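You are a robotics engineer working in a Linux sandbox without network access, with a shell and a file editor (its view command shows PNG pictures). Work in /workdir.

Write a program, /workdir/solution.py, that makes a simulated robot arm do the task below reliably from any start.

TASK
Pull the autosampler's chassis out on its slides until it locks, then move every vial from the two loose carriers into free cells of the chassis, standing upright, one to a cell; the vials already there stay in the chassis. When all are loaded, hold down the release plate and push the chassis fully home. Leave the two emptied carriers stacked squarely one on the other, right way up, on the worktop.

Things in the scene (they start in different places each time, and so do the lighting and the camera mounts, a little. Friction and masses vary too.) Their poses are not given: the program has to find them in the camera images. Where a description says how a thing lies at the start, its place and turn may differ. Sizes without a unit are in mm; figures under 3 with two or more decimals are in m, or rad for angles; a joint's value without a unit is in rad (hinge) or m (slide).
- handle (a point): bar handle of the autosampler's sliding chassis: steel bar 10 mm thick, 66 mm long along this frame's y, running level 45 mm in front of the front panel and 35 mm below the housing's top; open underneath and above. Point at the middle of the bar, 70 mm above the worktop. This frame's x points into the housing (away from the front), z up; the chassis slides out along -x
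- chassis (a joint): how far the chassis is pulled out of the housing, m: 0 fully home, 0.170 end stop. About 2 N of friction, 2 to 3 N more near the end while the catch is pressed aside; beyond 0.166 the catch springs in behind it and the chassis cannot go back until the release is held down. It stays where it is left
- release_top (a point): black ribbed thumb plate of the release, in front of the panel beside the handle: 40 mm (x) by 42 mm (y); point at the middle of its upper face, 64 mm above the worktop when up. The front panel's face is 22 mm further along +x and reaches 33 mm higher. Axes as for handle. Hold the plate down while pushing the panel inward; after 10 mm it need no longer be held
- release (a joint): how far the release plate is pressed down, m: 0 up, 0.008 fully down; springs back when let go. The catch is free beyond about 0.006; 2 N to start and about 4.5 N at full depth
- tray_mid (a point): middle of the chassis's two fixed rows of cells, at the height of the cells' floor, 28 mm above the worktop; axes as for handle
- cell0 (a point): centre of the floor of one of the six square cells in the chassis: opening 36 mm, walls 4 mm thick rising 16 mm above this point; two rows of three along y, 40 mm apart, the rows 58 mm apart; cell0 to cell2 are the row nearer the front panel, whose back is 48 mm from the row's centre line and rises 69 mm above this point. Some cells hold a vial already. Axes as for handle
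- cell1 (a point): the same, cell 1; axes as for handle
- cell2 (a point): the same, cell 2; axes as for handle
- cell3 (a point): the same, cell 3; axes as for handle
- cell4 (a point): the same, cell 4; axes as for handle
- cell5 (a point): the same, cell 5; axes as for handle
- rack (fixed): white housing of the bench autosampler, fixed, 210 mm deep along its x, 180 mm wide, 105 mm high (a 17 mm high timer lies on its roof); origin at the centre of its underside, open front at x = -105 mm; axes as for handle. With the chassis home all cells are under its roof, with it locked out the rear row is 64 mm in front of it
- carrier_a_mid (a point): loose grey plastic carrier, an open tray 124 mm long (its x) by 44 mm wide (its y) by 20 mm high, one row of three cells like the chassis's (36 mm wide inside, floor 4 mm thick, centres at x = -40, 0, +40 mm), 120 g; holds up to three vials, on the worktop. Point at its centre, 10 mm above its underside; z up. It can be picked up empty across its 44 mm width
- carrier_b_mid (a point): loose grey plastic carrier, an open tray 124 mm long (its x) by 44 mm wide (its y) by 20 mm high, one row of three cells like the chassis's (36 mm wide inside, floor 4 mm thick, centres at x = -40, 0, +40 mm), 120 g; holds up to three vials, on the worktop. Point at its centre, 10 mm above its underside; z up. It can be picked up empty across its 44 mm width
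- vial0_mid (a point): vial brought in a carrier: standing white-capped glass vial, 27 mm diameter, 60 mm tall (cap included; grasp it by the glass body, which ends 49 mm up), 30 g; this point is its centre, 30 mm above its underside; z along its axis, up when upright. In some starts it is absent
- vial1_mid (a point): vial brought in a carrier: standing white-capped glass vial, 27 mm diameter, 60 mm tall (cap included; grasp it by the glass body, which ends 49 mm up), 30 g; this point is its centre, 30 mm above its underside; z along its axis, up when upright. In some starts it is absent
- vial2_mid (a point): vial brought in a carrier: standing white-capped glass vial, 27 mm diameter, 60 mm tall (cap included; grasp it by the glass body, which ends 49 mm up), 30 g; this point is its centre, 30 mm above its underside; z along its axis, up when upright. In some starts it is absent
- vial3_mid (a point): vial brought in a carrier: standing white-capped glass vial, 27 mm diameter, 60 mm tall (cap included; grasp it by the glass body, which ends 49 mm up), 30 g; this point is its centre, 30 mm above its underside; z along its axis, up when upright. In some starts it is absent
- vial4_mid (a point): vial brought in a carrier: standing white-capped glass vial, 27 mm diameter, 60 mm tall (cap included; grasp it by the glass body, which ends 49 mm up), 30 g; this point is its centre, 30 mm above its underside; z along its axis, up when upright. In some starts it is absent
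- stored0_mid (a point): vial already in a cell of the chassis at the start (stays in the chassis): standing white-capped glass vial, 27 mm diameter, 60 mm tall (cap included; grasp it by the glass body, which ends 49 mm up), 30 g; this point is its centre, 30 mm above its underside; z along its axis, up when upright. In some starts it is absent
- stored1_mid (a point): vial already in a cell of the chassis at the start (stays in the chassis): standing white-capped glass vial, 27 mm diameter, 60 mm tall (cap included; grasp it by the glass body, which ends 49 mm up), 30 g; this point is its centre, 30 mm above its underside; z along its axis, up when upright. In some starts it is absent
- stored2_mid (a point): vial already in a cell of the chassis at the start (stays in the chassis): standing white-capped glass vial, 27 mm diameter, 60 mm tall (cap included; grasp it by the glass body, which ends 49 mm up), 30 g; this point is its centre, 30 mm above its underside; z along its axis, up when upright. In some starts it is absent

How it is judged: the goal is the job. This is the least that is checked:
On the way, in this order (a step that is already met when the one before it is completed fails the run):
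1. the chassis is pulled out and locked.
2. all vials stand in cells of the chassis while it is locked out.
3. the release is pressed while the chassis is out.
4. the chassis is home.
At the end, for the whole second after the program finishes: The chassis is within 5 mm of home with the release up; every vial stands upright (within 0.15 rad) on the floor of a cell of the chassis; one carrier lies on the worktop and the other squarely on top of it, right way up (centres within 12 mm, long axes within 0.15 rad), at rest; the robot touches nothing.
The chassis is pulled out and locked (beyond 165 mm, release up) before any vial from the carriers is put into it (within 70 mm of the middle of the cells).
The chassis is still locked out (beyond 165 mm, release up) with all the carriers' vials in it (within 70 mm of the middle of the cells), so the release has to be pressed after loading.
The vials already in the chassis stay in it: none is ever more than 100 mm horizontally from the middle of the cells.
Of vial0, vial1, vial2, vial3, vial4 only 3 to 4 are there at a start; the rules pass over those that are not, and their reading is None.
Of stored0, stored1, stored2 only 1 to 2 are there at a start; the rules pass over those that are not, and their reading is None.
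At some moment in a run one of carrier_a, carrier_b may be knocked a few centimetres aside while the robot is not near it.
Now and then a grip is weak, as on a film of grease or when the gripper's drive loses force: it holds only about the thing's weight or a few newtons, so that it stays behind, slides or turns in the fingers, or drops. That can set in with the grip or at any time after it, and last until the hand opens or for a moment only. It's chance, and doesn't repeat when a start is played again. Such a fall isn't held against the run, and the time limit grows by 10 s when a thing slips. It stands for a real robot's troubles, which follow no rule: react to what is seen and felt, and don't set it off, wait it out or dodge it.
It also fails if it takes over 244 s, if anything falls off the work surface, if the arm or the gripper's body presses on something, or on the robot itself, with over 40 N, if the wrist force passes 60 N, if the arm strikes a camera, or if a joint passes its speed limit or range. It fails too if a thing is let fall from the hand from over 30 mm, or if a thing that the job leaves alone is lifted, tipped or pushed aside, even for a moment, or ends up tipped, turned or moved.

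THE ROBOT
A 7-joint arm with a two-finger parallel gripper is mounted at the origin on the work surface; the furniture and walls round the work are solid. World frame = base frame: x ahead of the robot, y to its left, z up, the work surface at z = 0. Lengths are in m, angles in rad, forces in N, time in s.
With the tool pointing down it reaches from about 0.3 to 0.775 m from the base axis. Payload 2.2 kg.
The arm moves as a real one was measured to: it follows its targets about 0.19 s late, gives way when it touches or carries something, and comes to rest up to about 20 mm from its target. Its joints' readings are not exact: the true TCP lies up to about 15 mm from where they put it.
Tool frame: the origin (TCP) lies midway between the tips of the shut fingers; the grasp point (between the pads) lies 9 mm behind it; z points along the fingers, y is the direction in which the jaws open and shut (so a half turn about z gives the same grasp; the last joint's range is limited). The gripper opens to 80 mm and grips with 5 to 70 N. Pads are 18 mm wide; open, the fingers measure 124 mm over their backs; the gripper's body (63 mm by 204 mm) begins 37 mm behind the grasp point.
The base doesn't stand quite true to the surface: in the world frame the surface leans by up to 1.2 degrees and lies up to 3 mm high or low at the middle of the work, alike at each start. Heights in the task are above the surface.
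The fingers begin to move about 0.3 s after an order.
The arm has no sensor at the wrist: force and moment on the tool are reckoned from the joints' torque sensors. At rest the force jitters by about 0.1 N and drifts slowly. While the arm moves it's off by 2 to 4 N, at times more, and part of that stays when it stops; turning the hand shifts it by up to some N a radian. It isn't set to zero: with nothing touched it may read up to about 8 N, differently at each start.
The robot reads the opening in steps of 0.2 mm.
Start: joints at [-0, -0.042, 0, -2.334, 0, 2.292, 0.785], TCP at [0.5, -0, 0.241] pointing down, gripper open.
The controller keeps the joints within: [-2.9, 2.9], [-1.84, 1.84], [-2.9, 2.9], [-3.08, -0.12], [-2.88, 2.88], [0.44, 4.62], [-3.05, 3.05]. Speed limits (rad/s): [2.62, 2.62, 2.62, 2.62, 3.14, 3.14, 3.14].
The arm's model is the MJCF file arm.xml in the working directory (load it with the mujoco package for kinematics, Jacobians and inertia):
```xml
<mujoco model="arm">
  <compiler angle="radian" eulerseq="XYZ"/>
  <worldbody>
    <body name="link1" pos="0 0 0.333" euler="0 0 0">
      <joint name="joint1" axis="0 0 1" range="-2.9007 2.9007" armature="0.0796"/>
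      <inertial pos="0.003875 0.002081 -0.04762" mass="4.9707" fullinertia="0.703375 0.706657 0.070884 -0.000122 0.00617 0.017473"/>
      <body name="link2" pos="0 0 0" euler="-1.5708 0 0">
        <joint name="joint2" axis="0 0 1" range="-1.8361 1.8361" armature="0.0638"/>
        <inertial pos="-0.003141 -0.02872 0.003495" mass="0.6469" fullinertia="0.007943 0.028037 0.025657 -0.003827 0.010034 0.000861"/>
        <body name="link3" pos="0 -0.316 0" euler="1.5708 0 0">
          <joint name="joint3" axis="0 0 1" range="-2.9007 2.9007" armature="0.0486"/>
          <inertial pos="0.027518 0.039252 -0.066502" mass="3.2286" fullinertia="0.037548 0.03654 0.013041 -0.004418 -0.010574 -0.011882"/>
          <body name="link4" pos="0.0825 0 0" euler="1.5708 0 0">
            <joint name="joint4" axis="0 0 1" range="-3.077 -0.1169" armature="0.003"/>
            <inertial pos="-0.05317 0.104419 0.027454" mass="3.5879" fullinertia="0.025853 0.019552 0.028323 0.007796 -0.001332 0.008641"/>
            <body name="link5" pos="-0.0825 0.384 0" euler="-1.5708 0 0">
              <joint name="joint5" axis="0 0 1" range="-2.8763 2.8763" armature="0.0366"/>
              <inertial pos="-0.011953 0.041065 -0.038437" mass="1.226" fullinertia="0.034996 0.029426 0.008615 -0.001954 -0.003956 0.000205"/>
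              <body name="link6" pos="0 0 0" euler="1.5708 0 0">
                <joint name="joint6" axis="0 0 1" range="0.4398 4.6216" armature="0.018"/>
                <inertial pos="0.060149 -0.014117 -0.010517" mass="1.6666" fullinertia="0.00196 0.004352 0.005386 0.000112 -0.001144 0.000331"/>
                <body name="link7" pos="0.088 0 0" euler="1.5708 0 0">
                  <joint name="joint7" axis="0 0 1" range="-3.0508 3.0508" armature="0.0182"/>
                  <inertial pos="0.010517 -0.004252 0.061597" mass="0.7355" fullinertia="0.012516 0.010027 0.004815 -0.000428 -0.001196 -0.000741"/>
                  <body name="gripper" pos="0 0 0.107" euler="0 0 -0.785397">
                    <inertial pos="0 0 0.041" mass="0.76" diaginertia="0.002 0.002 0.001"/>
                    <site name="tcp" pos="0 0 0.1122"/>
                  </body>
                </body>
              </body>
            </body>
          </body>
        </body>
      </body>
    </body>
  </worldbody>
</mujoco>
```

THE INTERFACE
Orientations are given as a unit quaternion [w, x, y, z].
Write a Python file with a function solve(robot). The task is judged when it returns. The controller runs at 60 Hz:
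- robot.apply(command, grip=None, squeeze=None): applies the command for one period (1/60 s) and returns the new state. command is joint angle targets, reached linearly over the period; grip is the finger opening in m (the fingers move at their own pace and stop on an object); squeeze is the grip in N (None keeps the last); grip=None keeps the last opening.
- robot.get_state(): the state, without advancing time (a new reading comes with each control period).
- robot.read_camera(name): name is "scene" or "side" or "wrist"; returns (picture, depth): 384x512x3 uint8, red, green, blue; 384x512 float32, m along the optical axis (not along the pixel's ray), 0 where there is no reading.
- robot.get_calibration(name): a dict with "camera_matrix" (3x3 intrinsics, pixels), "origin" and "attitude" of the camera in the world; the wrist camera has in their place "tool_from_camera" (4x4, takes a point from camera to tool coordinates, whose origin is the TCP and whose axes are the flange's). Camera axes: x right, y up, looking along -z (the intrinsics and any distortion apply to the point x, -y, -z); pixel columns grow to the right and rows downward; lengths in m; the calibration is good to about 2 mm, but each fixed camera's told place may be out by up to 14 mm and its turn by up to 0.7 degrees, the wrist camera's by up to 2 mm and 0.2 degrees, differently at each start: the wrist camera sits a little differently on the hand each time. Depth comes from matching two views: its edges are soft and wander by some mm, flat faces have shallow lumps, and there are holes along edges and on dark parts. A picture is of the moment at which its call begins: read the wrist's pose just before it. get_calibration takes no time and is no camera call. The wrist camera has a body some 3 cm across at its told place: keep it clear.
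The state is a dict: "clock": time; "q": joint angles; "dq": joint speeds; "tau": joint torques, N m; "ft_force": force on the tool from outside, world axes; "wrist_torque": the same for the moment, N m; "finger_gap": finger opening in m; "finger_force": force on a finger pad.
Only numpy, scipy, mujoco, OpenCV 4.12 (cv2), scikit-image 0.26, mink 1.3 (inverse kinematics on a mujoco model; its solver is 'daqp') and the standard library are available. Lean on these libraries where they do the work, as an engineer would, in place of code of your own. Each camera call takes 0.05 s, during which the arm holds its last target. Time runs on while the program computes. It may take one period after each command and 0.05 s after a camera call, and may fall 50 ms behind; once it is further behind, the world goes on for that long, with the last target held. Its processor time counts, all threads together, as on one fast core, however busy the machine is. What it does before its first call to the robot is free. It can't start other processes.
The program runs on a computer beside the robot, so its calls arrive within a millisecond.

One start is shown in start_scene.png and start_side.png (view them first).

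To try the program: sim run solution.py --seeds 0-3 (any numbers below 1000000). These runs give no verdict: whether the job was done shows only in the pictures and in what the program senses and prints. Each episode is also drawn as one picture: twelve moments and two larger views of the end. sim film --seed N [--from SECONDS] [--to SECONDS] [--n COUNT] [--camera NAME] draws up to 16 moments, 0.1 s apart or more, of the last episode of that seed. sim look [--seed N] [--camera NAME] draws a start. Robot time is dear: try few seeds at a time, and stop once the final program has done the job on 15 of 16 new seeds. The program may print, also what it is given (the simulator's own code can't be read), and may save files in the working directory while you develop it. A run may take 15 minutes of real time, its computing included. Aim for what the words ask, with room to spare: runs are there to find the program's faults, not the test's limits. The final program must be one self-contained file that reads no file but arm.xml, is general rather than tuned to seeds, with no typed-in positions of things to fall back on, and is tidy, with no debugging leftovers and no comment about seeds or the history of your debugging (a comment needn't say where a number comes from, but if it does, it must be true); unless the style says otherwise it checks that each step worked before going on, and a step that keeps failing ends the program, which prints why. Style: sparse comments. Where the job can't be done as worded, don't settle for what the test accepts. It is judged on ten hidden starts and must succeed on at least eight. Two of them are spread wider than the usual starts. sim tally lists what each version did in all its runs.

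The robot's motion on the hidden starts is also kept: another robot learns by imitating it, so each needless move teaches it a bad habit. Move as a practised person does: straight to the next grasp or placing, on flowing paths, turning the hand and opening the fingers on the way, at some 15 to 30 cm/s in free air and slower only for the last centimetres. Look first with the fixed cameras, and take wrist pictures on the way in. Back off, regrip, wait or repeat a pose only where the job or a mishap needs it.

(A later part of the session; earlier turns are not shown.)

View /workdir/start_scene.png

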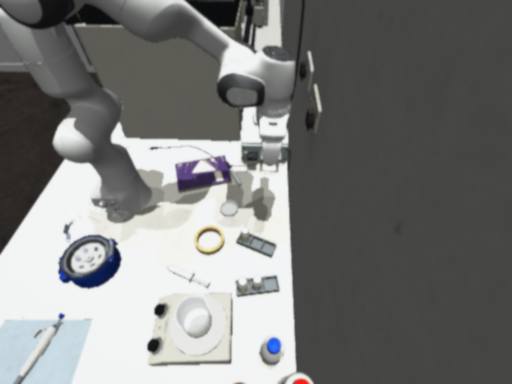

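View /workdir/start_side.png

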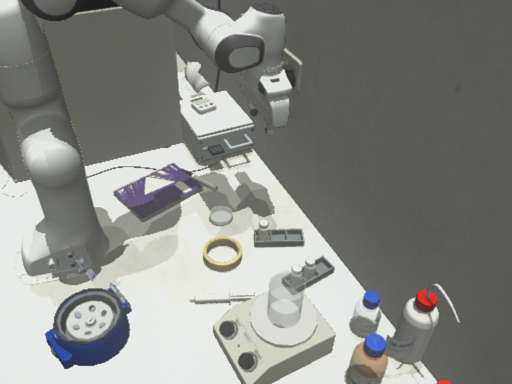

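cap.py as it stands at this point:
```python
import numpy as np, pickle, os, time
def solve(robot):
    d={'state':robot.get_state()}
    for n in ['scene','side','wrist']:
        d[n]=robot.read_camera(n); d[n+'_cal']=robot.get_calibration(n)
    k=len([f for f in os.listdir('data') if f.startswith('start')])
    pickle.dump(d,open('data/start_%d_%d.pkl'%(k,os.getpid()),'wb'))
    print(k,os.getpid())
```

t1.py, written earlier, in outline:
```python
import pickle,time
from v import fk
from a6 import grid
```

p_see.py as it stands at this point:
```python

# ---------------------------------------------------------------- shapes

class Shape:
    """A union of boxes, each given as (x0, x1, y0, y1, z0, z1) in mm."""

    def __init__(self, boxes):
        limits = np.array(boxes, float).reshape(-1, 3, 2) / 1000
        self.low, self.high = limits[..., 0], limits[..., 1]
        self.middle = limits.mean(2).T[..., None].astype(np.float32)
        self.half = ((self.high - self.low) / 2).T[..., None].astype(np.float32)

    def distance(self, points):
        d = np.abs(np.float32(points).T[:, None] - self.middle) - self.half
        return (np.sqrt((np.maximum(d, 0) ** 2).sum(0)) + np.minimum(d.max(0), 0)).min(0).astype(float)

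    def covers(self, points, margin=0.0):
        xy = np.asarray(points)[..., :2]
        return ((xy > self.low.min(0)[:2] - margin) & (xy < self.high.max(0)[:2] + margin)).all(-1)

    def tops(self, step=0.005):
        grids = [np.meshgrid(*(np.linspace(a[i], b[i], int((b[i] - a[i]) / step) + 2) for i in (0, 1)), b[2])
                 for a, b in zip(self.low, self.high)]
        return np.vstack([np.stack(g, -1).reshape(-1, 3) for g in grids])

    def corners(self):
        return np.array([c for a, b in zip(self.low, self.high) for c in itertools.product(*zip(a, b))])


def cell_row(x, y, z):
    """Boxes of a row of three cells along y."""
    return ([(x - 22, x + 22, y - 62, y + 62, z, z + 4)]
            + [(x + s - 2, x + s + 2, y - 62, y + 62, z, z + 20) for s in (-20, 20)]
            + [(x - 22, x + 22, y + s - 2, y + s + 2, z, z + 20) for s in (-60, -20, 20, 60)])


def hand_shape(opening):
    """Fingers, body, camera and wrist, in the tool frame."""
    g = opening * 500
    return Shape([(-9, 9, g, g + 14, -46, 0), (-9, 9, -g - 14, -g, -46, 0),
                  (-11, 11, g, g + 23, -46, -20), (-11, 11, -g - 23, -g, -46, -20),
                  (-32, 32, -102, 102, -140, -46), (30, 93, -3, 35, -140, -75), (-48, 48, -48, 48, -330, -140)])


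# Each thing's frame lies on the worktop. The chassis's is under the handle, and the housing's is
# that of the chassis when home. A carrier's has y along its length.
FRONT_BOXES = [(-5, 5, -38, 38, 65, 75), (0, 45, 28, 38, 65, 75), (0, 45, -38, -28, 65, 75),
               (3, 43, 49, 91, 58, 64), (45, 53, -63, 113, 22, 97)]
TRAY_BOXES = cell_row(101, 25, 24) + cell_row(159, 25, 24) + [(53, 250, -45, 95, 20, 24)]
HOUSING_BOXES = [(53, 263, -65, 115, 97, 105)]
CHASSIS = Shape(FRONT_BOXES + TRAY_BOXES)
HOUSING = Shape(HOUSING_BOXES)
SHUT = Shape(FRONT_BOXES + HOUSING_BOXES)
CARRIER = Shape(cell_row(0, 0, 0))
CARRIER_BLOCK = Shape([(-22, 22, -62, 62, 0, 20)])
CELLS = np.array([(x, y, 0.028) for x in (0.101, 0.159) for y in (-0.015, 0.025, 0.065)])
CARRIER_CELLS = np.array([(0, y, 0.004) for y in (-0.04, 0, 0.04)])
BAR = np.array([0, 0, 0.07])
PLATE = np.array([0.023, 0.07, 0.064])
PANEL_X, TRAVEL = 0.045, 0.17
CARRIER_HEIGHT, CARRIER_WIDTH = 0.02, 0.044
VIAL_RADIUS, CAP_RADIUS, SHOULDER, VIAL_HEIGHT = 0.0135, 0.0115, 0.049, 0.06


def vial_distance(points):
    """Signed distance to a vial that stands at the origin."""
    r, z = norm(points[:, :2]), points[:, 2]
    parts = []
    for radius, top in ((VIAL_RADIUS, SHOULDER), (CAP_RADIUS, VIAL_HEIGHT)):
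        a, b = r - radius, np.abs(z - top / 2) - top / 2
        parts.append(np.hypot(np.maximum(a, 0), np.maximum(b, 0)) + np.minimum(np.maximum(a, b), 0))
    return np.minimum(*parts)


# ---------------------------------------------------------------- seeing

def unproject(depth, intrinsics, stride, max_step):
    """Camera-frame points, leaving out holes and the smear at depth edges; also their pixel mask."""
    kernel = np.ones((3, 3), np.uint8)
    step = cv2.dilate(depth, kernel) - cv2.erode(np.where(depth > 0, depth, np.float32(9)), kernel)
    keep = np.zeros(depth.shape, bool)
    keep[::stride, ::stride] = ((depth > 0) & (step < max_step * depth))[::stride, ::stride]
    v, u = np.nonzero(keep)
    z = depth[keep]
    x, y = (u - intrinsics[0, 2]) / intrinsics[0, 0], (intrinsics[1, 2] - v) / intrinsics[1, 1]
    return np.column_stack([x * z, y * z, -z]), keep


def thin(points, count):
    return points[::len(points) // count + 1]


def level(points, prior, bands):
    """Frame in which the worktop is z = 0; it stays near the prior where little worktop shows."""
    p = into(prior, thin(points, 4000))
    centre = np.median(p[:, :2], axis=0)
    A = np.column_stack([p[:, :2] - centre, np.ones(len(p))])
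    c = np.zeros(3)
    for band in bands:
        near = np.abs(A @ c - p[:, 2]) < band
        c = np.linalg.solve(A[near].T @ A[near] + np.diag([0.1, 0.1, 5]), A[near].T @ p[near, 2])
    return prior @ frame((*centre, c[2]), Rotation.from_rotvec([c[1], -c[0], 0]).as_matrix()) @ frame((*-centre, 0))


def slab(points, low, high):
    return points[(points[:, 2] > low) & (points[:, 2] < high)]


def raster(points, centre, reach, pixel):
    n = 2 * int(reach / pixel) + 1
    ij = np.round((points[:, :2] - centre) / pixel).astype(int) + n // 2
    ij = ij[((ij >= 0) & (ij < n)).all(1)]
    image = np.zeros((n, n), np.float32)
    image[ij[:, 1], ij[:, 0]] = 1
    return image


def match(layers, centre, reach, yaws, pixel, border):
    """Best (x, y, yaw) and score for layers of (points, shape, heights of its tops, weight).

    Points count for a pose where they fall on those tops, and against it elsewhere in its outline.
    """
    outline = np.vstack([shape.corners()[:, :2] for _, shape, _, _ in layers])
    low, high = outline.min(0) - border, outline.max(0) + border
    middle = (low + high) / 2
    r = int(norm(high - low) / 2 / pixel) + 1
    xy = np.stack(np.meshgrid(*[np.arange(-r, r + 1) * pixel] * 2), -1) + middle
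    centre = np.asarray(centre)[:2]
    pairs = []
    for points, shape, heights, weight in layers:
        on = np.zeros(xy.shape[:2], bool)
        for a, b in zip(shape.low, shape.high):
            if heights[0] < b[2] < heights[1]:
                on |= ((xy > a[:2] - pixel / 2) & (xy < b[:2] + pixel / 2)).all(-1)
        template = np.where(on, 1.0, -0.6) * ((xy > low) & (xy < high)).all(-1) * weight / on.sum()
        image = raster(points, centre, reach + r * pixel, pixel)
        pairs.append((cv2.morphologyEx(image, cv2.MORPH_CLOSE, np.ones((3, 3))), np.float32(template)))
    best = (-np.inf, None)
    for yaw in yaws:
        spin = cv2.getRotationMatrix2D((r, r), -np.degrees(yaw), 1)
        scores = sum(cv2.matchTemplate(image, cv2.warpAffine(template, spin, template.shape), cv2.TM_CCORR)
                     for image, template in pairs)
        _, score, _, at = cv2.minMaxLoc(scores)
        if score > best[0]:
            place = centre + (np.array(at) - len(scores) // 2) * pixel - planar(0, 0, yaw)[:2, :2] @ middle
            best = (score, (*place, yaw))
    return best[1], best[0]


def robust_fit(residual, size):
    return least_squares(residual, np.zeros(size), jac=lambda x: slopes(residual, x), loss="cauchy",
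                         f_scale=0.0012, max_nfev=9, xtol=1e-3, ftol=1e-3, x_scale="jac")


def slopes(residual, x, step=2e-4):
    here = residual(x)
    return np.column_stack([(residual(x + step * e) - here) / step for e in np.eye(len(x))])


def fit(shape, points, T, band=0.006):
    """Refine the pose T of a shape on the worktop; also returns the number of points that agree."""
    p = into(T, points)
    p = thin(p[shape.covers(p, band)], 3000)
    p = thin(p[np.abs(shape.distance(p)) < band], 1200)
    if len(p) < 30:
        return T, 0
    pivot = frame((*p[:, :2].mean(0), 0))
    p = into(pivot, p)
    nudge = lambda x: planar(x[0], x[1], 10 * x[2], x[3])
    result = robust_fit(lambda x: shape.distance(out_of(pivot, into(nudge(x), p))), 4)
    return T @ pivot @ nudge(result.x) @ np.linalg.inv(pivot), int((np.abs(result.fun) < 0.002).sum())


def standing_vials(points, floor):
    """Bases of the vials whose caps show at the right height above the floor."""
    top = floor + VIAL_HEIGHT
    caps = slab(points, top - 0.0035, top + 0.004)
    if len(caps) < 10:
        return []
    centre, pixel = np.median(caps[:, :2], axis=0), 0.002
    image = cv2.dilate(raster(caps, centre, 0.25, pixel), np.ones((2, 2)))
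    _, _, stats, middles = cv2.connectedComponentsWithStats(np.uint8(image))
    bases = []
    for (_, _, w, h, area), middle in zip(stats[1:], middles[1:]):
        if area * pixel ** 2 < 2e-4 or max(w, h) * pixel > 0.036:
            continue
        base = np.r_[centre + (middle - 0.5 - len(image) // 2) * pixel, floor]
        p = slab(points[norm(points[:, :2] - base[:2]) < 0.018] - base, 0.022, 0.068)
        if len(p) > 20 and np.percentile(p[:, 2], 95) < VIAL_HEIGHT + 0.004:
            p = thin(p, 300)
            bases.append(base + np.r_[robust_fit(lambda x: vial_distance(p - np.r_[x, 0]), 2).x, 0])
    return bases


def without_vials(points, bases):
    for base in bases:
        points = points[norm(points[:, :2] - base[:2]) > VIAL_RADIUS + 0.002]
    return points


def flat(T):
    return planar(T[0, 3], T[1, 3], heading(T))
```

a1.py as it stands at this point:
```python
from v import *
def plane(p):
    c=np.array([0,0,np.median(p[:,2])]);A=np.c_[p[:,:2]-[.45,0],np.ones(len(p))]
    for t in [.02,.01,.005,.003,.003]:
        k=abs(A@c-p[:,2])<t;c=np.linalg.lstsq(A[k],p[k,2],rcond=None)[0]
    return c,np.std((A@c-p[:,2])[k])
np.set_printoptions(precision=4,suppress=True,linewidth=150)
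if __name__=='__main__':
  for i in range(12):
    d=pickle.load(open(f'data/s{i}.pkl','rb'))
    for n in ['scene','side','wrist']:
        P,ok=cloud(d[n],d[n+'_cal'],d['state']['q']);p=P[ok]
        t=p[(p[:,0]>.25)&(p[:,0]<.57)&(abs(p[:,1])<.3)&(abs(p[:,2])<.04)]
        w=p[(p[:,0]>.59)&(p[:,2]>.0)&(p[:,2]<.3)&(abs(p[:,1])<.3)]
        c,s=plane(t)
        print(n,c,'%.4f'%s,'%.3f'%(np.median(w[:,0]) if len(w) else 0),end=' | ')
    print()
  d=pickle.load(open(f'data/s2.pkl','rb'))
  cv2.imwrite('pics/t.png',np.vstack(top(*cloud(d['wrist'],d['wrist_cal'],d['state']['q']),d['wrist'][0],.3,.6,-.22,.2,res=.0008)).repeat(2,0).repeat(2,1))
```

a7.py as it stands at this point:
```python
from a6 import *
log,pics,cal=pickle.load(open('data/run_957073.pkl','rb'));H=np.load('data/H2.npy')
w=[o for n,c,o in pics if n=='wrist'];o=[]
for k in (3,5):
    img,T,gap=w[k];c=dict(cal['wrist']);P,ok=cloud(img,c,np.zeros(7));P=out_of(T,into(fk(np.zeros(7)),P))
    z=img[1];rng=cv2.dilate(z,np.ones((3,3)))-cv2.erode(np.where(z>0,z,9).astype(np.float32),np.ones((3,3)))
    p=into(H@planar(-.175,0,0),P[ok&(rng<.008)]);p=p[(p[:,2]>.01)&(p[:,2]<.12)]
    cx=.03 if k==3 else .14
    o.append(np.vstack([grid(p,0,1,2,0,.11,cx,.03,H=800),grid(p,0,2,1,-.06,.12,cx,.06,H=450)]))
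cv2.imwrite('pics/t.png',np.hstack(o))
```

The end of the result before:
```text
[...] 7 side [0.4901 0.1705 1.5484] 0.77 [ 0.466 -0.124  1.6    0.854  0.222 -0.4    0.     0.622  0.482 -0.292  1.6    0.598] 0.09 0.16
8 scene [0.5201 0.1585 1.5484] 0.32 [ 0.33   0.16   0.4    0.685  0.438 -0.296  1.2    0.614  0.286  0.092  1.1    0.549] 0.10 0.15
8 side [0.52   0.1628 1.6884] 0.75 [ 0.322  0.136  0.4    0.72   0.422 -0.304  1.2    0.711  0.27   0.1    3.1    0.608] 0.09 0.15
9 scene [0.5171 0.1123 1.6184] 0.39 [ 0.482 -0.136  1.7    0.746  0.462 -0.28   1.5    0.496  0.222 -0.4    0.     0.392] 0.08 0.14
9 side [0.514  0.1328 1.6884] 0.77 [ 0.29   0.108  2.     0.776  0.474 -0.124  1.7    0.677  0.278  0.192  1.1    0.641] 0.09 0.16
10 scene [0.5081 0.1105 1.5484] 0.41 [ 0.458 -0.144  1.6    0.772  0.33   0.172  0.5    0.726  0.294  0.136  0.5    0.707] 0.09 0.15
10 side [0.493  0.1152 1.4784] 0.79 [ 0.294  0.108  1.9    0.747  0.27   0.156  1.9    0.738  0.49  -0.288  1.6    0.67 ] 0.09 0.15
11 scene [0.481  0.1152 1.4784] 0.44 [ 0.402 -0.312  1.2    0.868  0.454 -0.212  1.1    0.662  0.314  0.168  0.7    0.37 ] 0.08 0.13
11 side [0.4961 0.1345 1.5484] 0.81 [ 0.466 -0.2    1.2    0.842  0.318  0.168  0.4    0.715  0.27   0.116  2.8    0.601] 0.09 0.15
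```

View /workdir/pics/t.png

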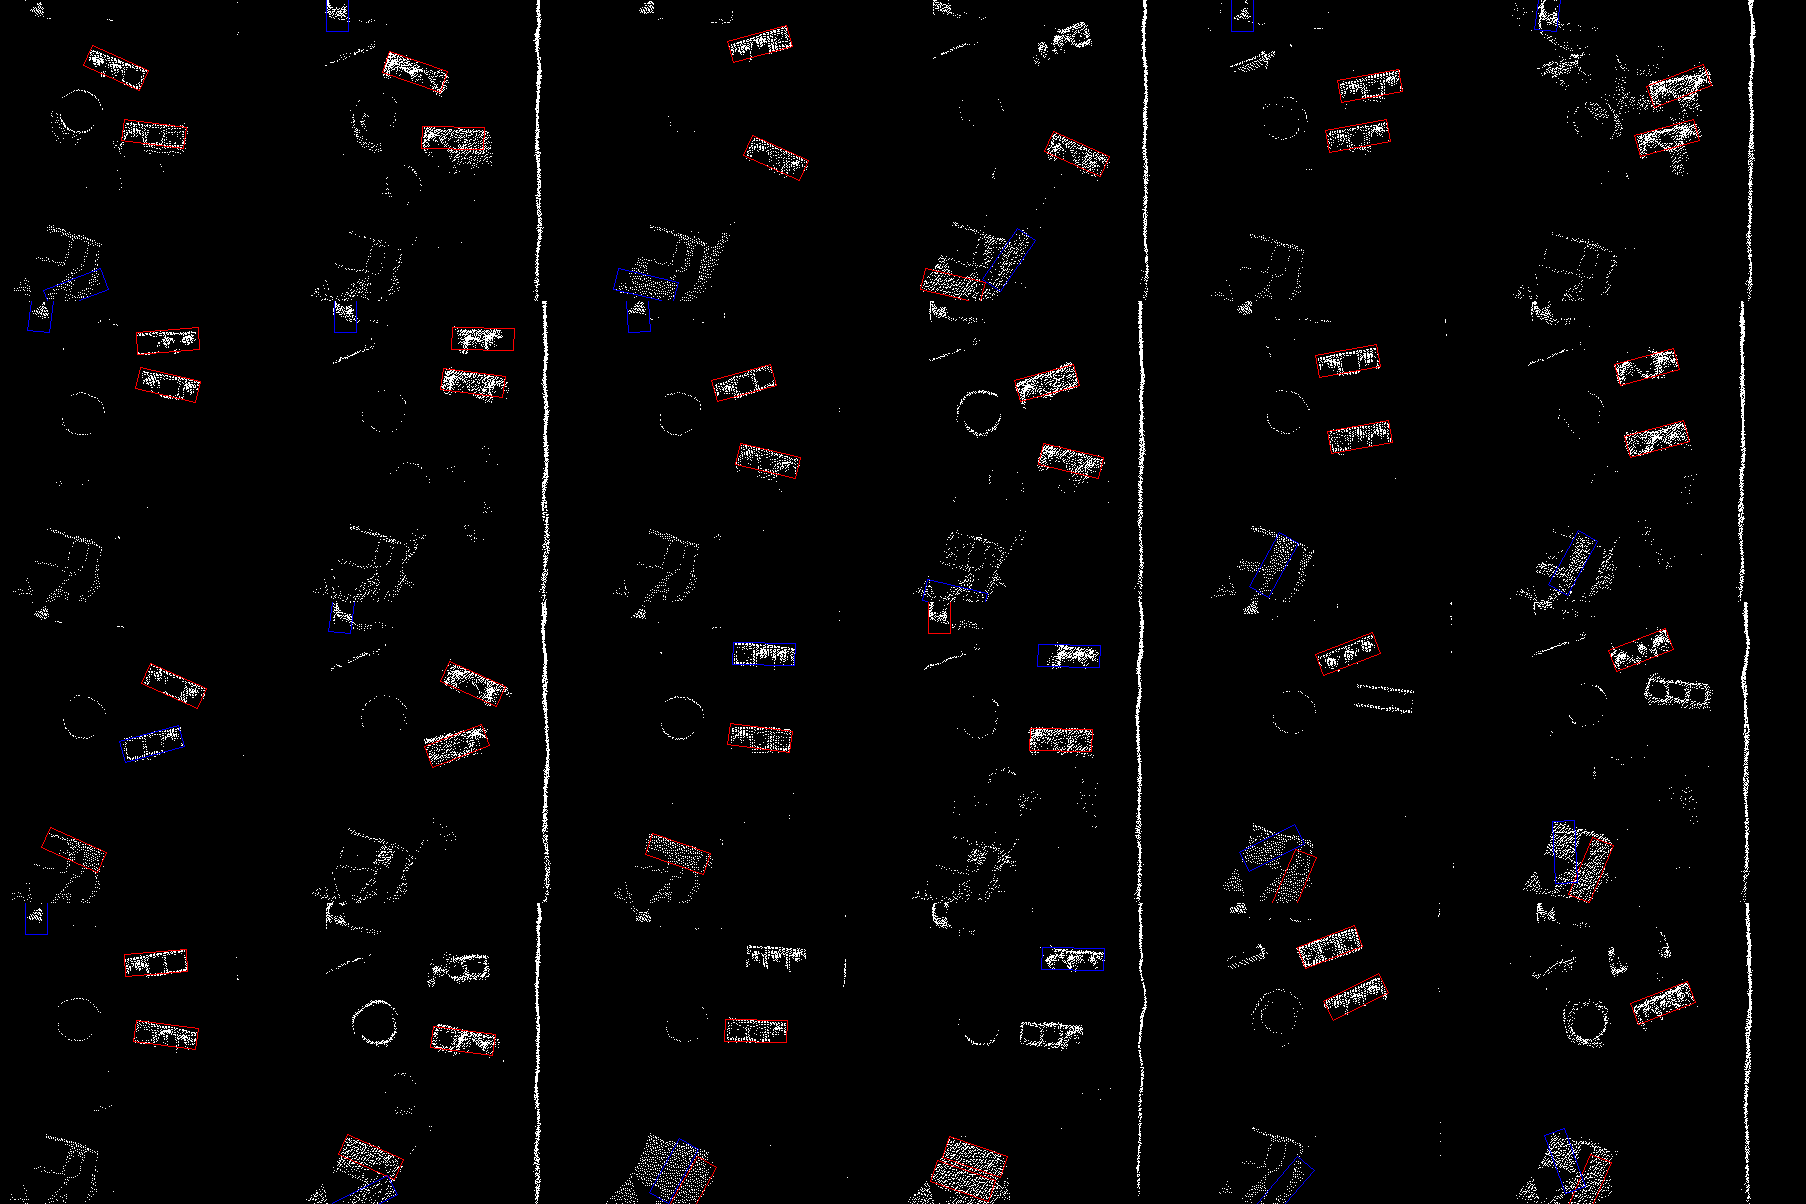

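```bash
cd /workdir; cat > cap.py <<'E'
import pickle
def solve(robot):
    d={'state':robot.get_state()}
    for n in ['scene','side','wrist']:
        d[n]=robot.read_camera(n); d[n+'_cal']=robot.get_calibration(n)
    tag='%06d'%(int(abs(d['side_cal']['origin'][0])*1e9)%1000000);print('tag',tag)
    pickle.dump(d,open('data/c%s.pkl'%tag,'wb'))
E
sim run cap.py --seeds 12-39 | awk '/^seed.*ran/{s=$2} /tag/{sub(":","",s); system("mv data/c"$2".pkl data/s"s".pkl")}'; ls data | wc -l
python - <<'E'
s=open('p_see.py').read()
s=s.replace('''of (points, shape, heights of its tops, weight).

    Points count for a pose where they fall on those tops, and against it elsewhere in its outline.
''','''of (points, heights, gain, loss).

    Points gain where they fall on the shape's tops at those heights, and lose elsewhere in its outline.
''').replace("def match(layers,","def match(shape, layers,").replace('''    outline = np.vstack([shape.corners()[:, :2] for _, shape, _, _ in layers])
    low, high = outline.min(0) - border, outline.max(0) + border''','''    low, high = shape.low.min(0)[:2] - border, shape.high.max(0)[:2] + border''').replace("for points, shape, heights, weight in","for points, heights, gain, loss in").replace('''        template = np.where(on, 1.0, -0.6) * ((xy > low) & (xy < high)).all(-1) * weight / on.sum()''','''        off = ~on & ((xy > low) & (xy < high)).all(-1)
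        template = gain * on / on.sum() - loss * off / off.sum()''')
s+='''
def register(points, onto):
    """Level shift that lays one levelled cloud's raised things on another's."""
    tree = cKDTree(thin(slab(onto, 0.008, 0.11), 8000))
    p, shift = thin(slab(points, 0.008, 0.11), 2000), np.zeros(3)
    for limit in np.geomspace(0.03, 0.005, 14):
        d, i = tree.query(p + shift, distance_upper_bound=limit)
        near = d < limit
        if near.sum() > 20:
            shift[:2] += 1.6 * (tree.data[i[near]] - p[near] - shift).mean(0)[:2]
    return shift


def find_rack(points):
    layers = [(slab(points, 0.099, 0.111), (0.1, 0.11), 1, 0.5), (slab(points, 0.055, 0.08), (0.06, 0.08), 0.3, 0)]
    return match(SHUT, layers, (0.45, 0), 0.4, np.arange(-np.pi, np.pi, 0.07), 0.006, 0.02)


def find_carriers(points, grey):
    """The two best (pose, score) for grey trays with clear worktop round them."""
    body = np.vstack([slab(points[grey], 0.006, 0.028), slab(points, 0.045, 0.068)])
    others = [(slab(points, 0.007, 0.2), (0, 1), 0, 1.0), (slab(points, -0.01, 0.003), (0, 1), -0.3, -0.3),
              (slab(points, 0.072, 0.2), (0, 1), -1, 0)]
    found = []
    for _ in range(2):
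        place, score = match(CARRIER_BLOCK, [(body, (0, 1), 1, 0)] + others, (0.45, 0), 0.42,
                             np.arange(0, np.pi, 0.1), 0.004, 0.018)
        found.append((planar(*place), score))
        body = body[~CARRIER_BLOCK.covers(into(planar(*place), body), 0.008)]
    return found

'''
open('p_see.py','w').write(s)
E
cat > t2.py <<'E'
from t1 import *
def wrist(d):
    cal=d['wrist_cal'];p,_=unproject(d['wrist'][1],cal['camera_matrix'],2,.03);p=out_of(cal['tool_from_camera'],p);p=out_of(fk(d['state']['q']),p[p[:,2]>.01])
    L=level(p,np.eye(4),(.02,.01,.005,.003,.003));return into(L,p)
ims=[]
for i in range(40):
    d=pickle.load(open(f'data/s{i}.pkl','rb'));t0=time.time();w=wrist(d);P=[];G=[];sh=[]
    for n in ('scene','side'):
        p,c=fixed(d,n);tab=np.median(c[abs(p[:,2])<.003].mean(1));G.append((c.mean(1)<.7*tab)&(np.ptp(c,axis=1)<.25*c.max(1)+5))
        s=-register(w,p);sh.append(s[:2]);P.append(p+s)
    P=np.vstack(P);G=np.concatenate(G);rk,sc=find_rack(P);H,n=fit(SHUT,P,planar(*rk),.012);H2,n2=fit(SHUT,w,H,.008)
    k=~SHUT.covers(into(H,P),.02);cs=find_carriers(P[k],G[k]);t1=time.time()-t0
    q=slab(P[k],.007,.2);third=find_carriers(*[x[k&~CARRIER_BLOCK.covers(into(cs[0][0],P),.01)&~CARRIER_BLOCK.covers(into(cs[1][0],P),.01)] for x in (P,G)])[0][1]
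    vs=standing_vials(w[~SHUT.covers(into(H2,w),.01)],.004);O=H2@planar(-.17,0,0)
    print(i,(np.ravel(sh)*1000).round(),H2[:2,3],'%.2f'%heading(H2),(into(H,H2[:3,3])*1000).round(),n2,'%.2f %.2f %.2f'%(cs[0][1],cs[1][1],third),[(into(O,v)[:2]*1000).round().tolist() for v in vs],'%.2f'%t1)
    im=np.uint8(np.dstack([raster(q,(.45,-.1),.25,.002)*120,raster(slab(w,.007,.2),(.45,-.1),.25,.002)*255,raster(q,(.45,-.1),.25,.002)*120]))
    px=lambda p:np.int32((p[:,:2]-(.45,-.1))/.002+125)
    for c,_ in cs:cv2.polylines(im,[px(out_of(c,CARRIER_BLOCK.corners()[[0,2,6,4]]))],True,(0,0,255))
    for b in CHASSIS.corners().reshape(-1,8,3)[:5]:cv2.polylines(im,[px(out_of(O,b[[0,2,6,4]]))],True,(0,255,255))
    cv2.putText(im,str(i),(3,15),0,.5,(255,255,255));ims.append(im)
cv2.imwrite('pics/t.png',np.vstack([np.hstack(ims[i:i+8]) for i in range(0,40,8)]))
E
OMP_NUM_THREADS=1 python t2.py
```

View /workdir/pics/t.png

```text
43
0 [ 11.  -4.  16. -16.] [0.496  0.0903] 1.47 [-0.  4. -1.] 698 0.69 0.68 0.43 [[-62.0, 42.0]] 0.54
1 [ 4. -3.  7. -2.] [0.5413 0.158 ] 1.72 [0. 0. 0.] 81 0.81 0.76 0.54 [[-77.0, 112.0], [-54.0, 35.0]] 0.53
2 [ 13. -19.  -0. -24.] [0.495  0.0926] 1.49 [-2.  7. -0.] 654 0.77 0.72 0.59 [[-72.0, -37.0], [-67.0, 40.0]] 0.55
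3 [10. -9.  2. -8.] [0.5137 0.0903] 1.61 [1. 4. 1.] 725 0.83 0.65 0.28 [] 0.53
4 [19. -8. 15. -8.] [0.5022 0.1133] 1.49 [-2.  9. -1.] 640 0.73 0.68 0.42 [[-43.0, 23.0], [-16.0, -51.0]] 0.56
5 [ 11.  -5.  19. -12.] [0.5091 0.1399] 1.55 [-2.  6. -0.] 406 0.75 0.68 0.29 [[-108.0, -9.0], [-105.0, 31.0]] 0.55
6 [  8. -19.   1. -14.] [0.5088 0.098 ] 1.56 [0. 7. 1.] 589 0.77 0.67 0.37 [[-70.0, 3.0]] 0.53
7 [ 16. -12.  18. -17.] [0.5072 0.1485] 1.52 [-3.  1. -1.] 270 0.73 0.67 0.46 [[-123.0, 48.0]] 0.46
8 [-3. -3.  8.  6.] [0.5234 0.1605] 1.65 [1. 4. 1.] 111 0.82 0.68 0.45 [] 0.54
9 [ 17. -18.  21. -26.] [0.5285 0.0949] 1.65 [-2.  4. -1.] 678 0.74 0.68 0.48 [[-69.0, 50.0], [-62.0, 9.0]] 0.54
10 [  4. -17.  15. -23.] [0.5063 0.0868] 1.50 [-1.  8. -0.] 745 0.80 0.69 0.57 [[-74.0, -13.0]] 0.57
11 [ 19.  -1.   8. -14.] [0.4884 0.1103] 1.47 [-5.  7. -1.] 840 0.92 0.62 0.57 [[-141.0, 23.0]] 0.56
12 [  6.  -2.  21. -17.] [0.5005 0.1541] 1.54 [0. 0. 0.] 177 0.72 0.71 0.52 [[-129.0, 71.0], [-95.0, 0.0]] 0.52
13 [ 14. -10.  14. -13.] [0.5093 0.1437] 1.53 [-1.  4.  0.] 343 0.76 0.67 0.32 [[-166.0, 44.0]] 0.55
14 [ 13. -20.  11.  -8.] [0.5291 0.1035] 1.67 [ 1.  3. -1.] 1154 0.84 0.70 0.56 [] 0.53
15 [ 10.  -5.  12. -13.] [0.5031 0.1415] 1.49 [ 1. -0. -2.] 336 0.82 0.74 0.46 [] 0.53
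16 [  3. -16.   5.  -0.] [0.5109 0.1025] 1.61 [-5.  0. -1.] 759 0.79 0.68 0.37 [[-68.0, 58.0], [-59.0, -22.0]] 0.54
17 [  9. -15.  21.  -7.] [0.5141 0.0814] 1.55 [ 2.  5. -1.] 823 0.75 0.67 0.32 [[-92.0, 34.0], [-94.0, -5.0]] 0.51
18 [  1. -11.  14. -21.] [0.4991 0.1305] 1.50 [-2.  4.  0.] 586 0.76 0.59 0.30 [] 0.53
19 [ 22.  -8.   5. -12.] [0.4992 0.1517] 1.48 [-2.  4.  0.] 237 0.75 0.69 0.51 [[-160.0, -12.0], [-150.0, -50.0]] 0.51
20 [  5.   0.   3. -10.] [0.5102 0.1102] 1.59 [-1.  5.  0.] 970 0.80 0.62 0.35 [] 0.57
21 [10. -5. 20. -6.] [0.5008 0.1202] 1.49 [-2.  6.  0.] 893 0.79 0.66 0.61 [] 0.50
22 [ 19. -13.  15.  -6.] [0.5168 0.0865] 1.62 [ 0.  2. -0.] 794 0.88 0.83 0.60 [[-82.0, 105.0], [-82.0, 66.0]] 0.53
23 [13. -8. 21. -9.] [0.4997 0.1229] 1.49 [-6.  4. -1.] 802 0.83 0.64 0.44 [[-101.0, -29.0], [-93.0, 54.0]] 0.53
24 [ 15. -12.  13.  -0.] [0.5126 0.1063] 1.59 [-1.  8.  1.] 1019 0.80 0.72 0.45 [[-103.0, -3.0]] 0.54
25 [ 11.  -3.   6. -17.] [0.5052 0.0689] 1.56 [ 2.  2. -0.] 720 0.77 0.74 0.53 [[18.0, -11.0]] 0.56
26 [ 14. -21.  14. -11.] [0.5177 0.0853] 1.57 [-7.  9. -1.] 534 0.86 0.68 0.34 [[1.0, 55.0], [6.0, 14.0], [11.0, -25.0]] 0.54
27 [  5. -16.  14. -10.] [0.5091 0.0935] 1.54 [-1.  8.  0.] 678 0.79 0.66 0.58 [[-106.0, 48.0], [-32.0, 34.0], [-29.0, -43.0]] 0.57
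28 [ 16. -18.  13. -16.] [0.4996 0.1473] 1.48 [-1. 10.  0.] 296 0.80 0.74 0.49 [[-142.0, 22.0], [-106.0, -50.0]] 0.48
29 [ -5.   4.  12. -13.] [0.4972 0.1127] 1.54 [-3.  5.  1.] 902 0.81 0.66 0.50 [[-122.0, -30.0]] 0.55
30 [ -0. -15.   5. -19.] [0.5125 0.1072] 1.61 [1. 5. 0.] 1027 0.68 0.59 0.34 [] 0.56
31 [15. -9. 21. -6.] [0.5183 0.0727] 1.58 [ 2. -2. -1.] 716 0.82 0.73 0.54 [[-45.0, 21.0]] 0.53
32 [ 17.  -5.   9. -18.] [0.5022 0.1191] 1.54 [-1.  4. -0.] 1013 0.80 0.68 0.59 [[-80.0, 42.0], [-72.0, -39.0]] 0.53
33 [ 9.  1. 16. -2.] [0.5031 0.1124] 1.46 [-9. 14.  1.] 779 0.72 0.67 0.43 [[-118.0, -61.0]] 0.57
34 [ 12.  -6.   6. -11.] [0.509 0.149] 1.63 [3. 5. 1.] 301 0.80 0.78 0.50 [[-65.0, 80.0], [-16.0, 17.0]] 0.55
35 [ 9.  8. 17. -9.] [0.5247 0.113 ] 1.69 [ 0. 12. -0.] 714 0.81 0.80 0.44 [[-56.0, 107.0], [-48.0, 69.0]] 0.51
36 [ 11. -21.  17. -12.] [0.5062 0.1019] 1.56 [-2.  4. -1.] 1174 0.74 0.70 0.38 [[-16.0, -26.0]] 0.57
37 [ -0.  -7.   8. -14.] [0.5221 0.1299] 1.64 [ 3.  3. -0.] 739 0.76 0.72 0.48 [] 0.55
38 [13.  2.  3. -8.] [0.5203 0.0913] 1.62 [ 0.  5. -0.] 726 0.72 0.70 0.43 [[-103.0, 37.0]] 0.50
39 [ -6. -12.   1.  -4.] [0.506  0.1146] 1.54 [ 0.  4. -0.] 810 0.63 0.58 0.43 [[-146.0, 62.0]] 0.55
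```

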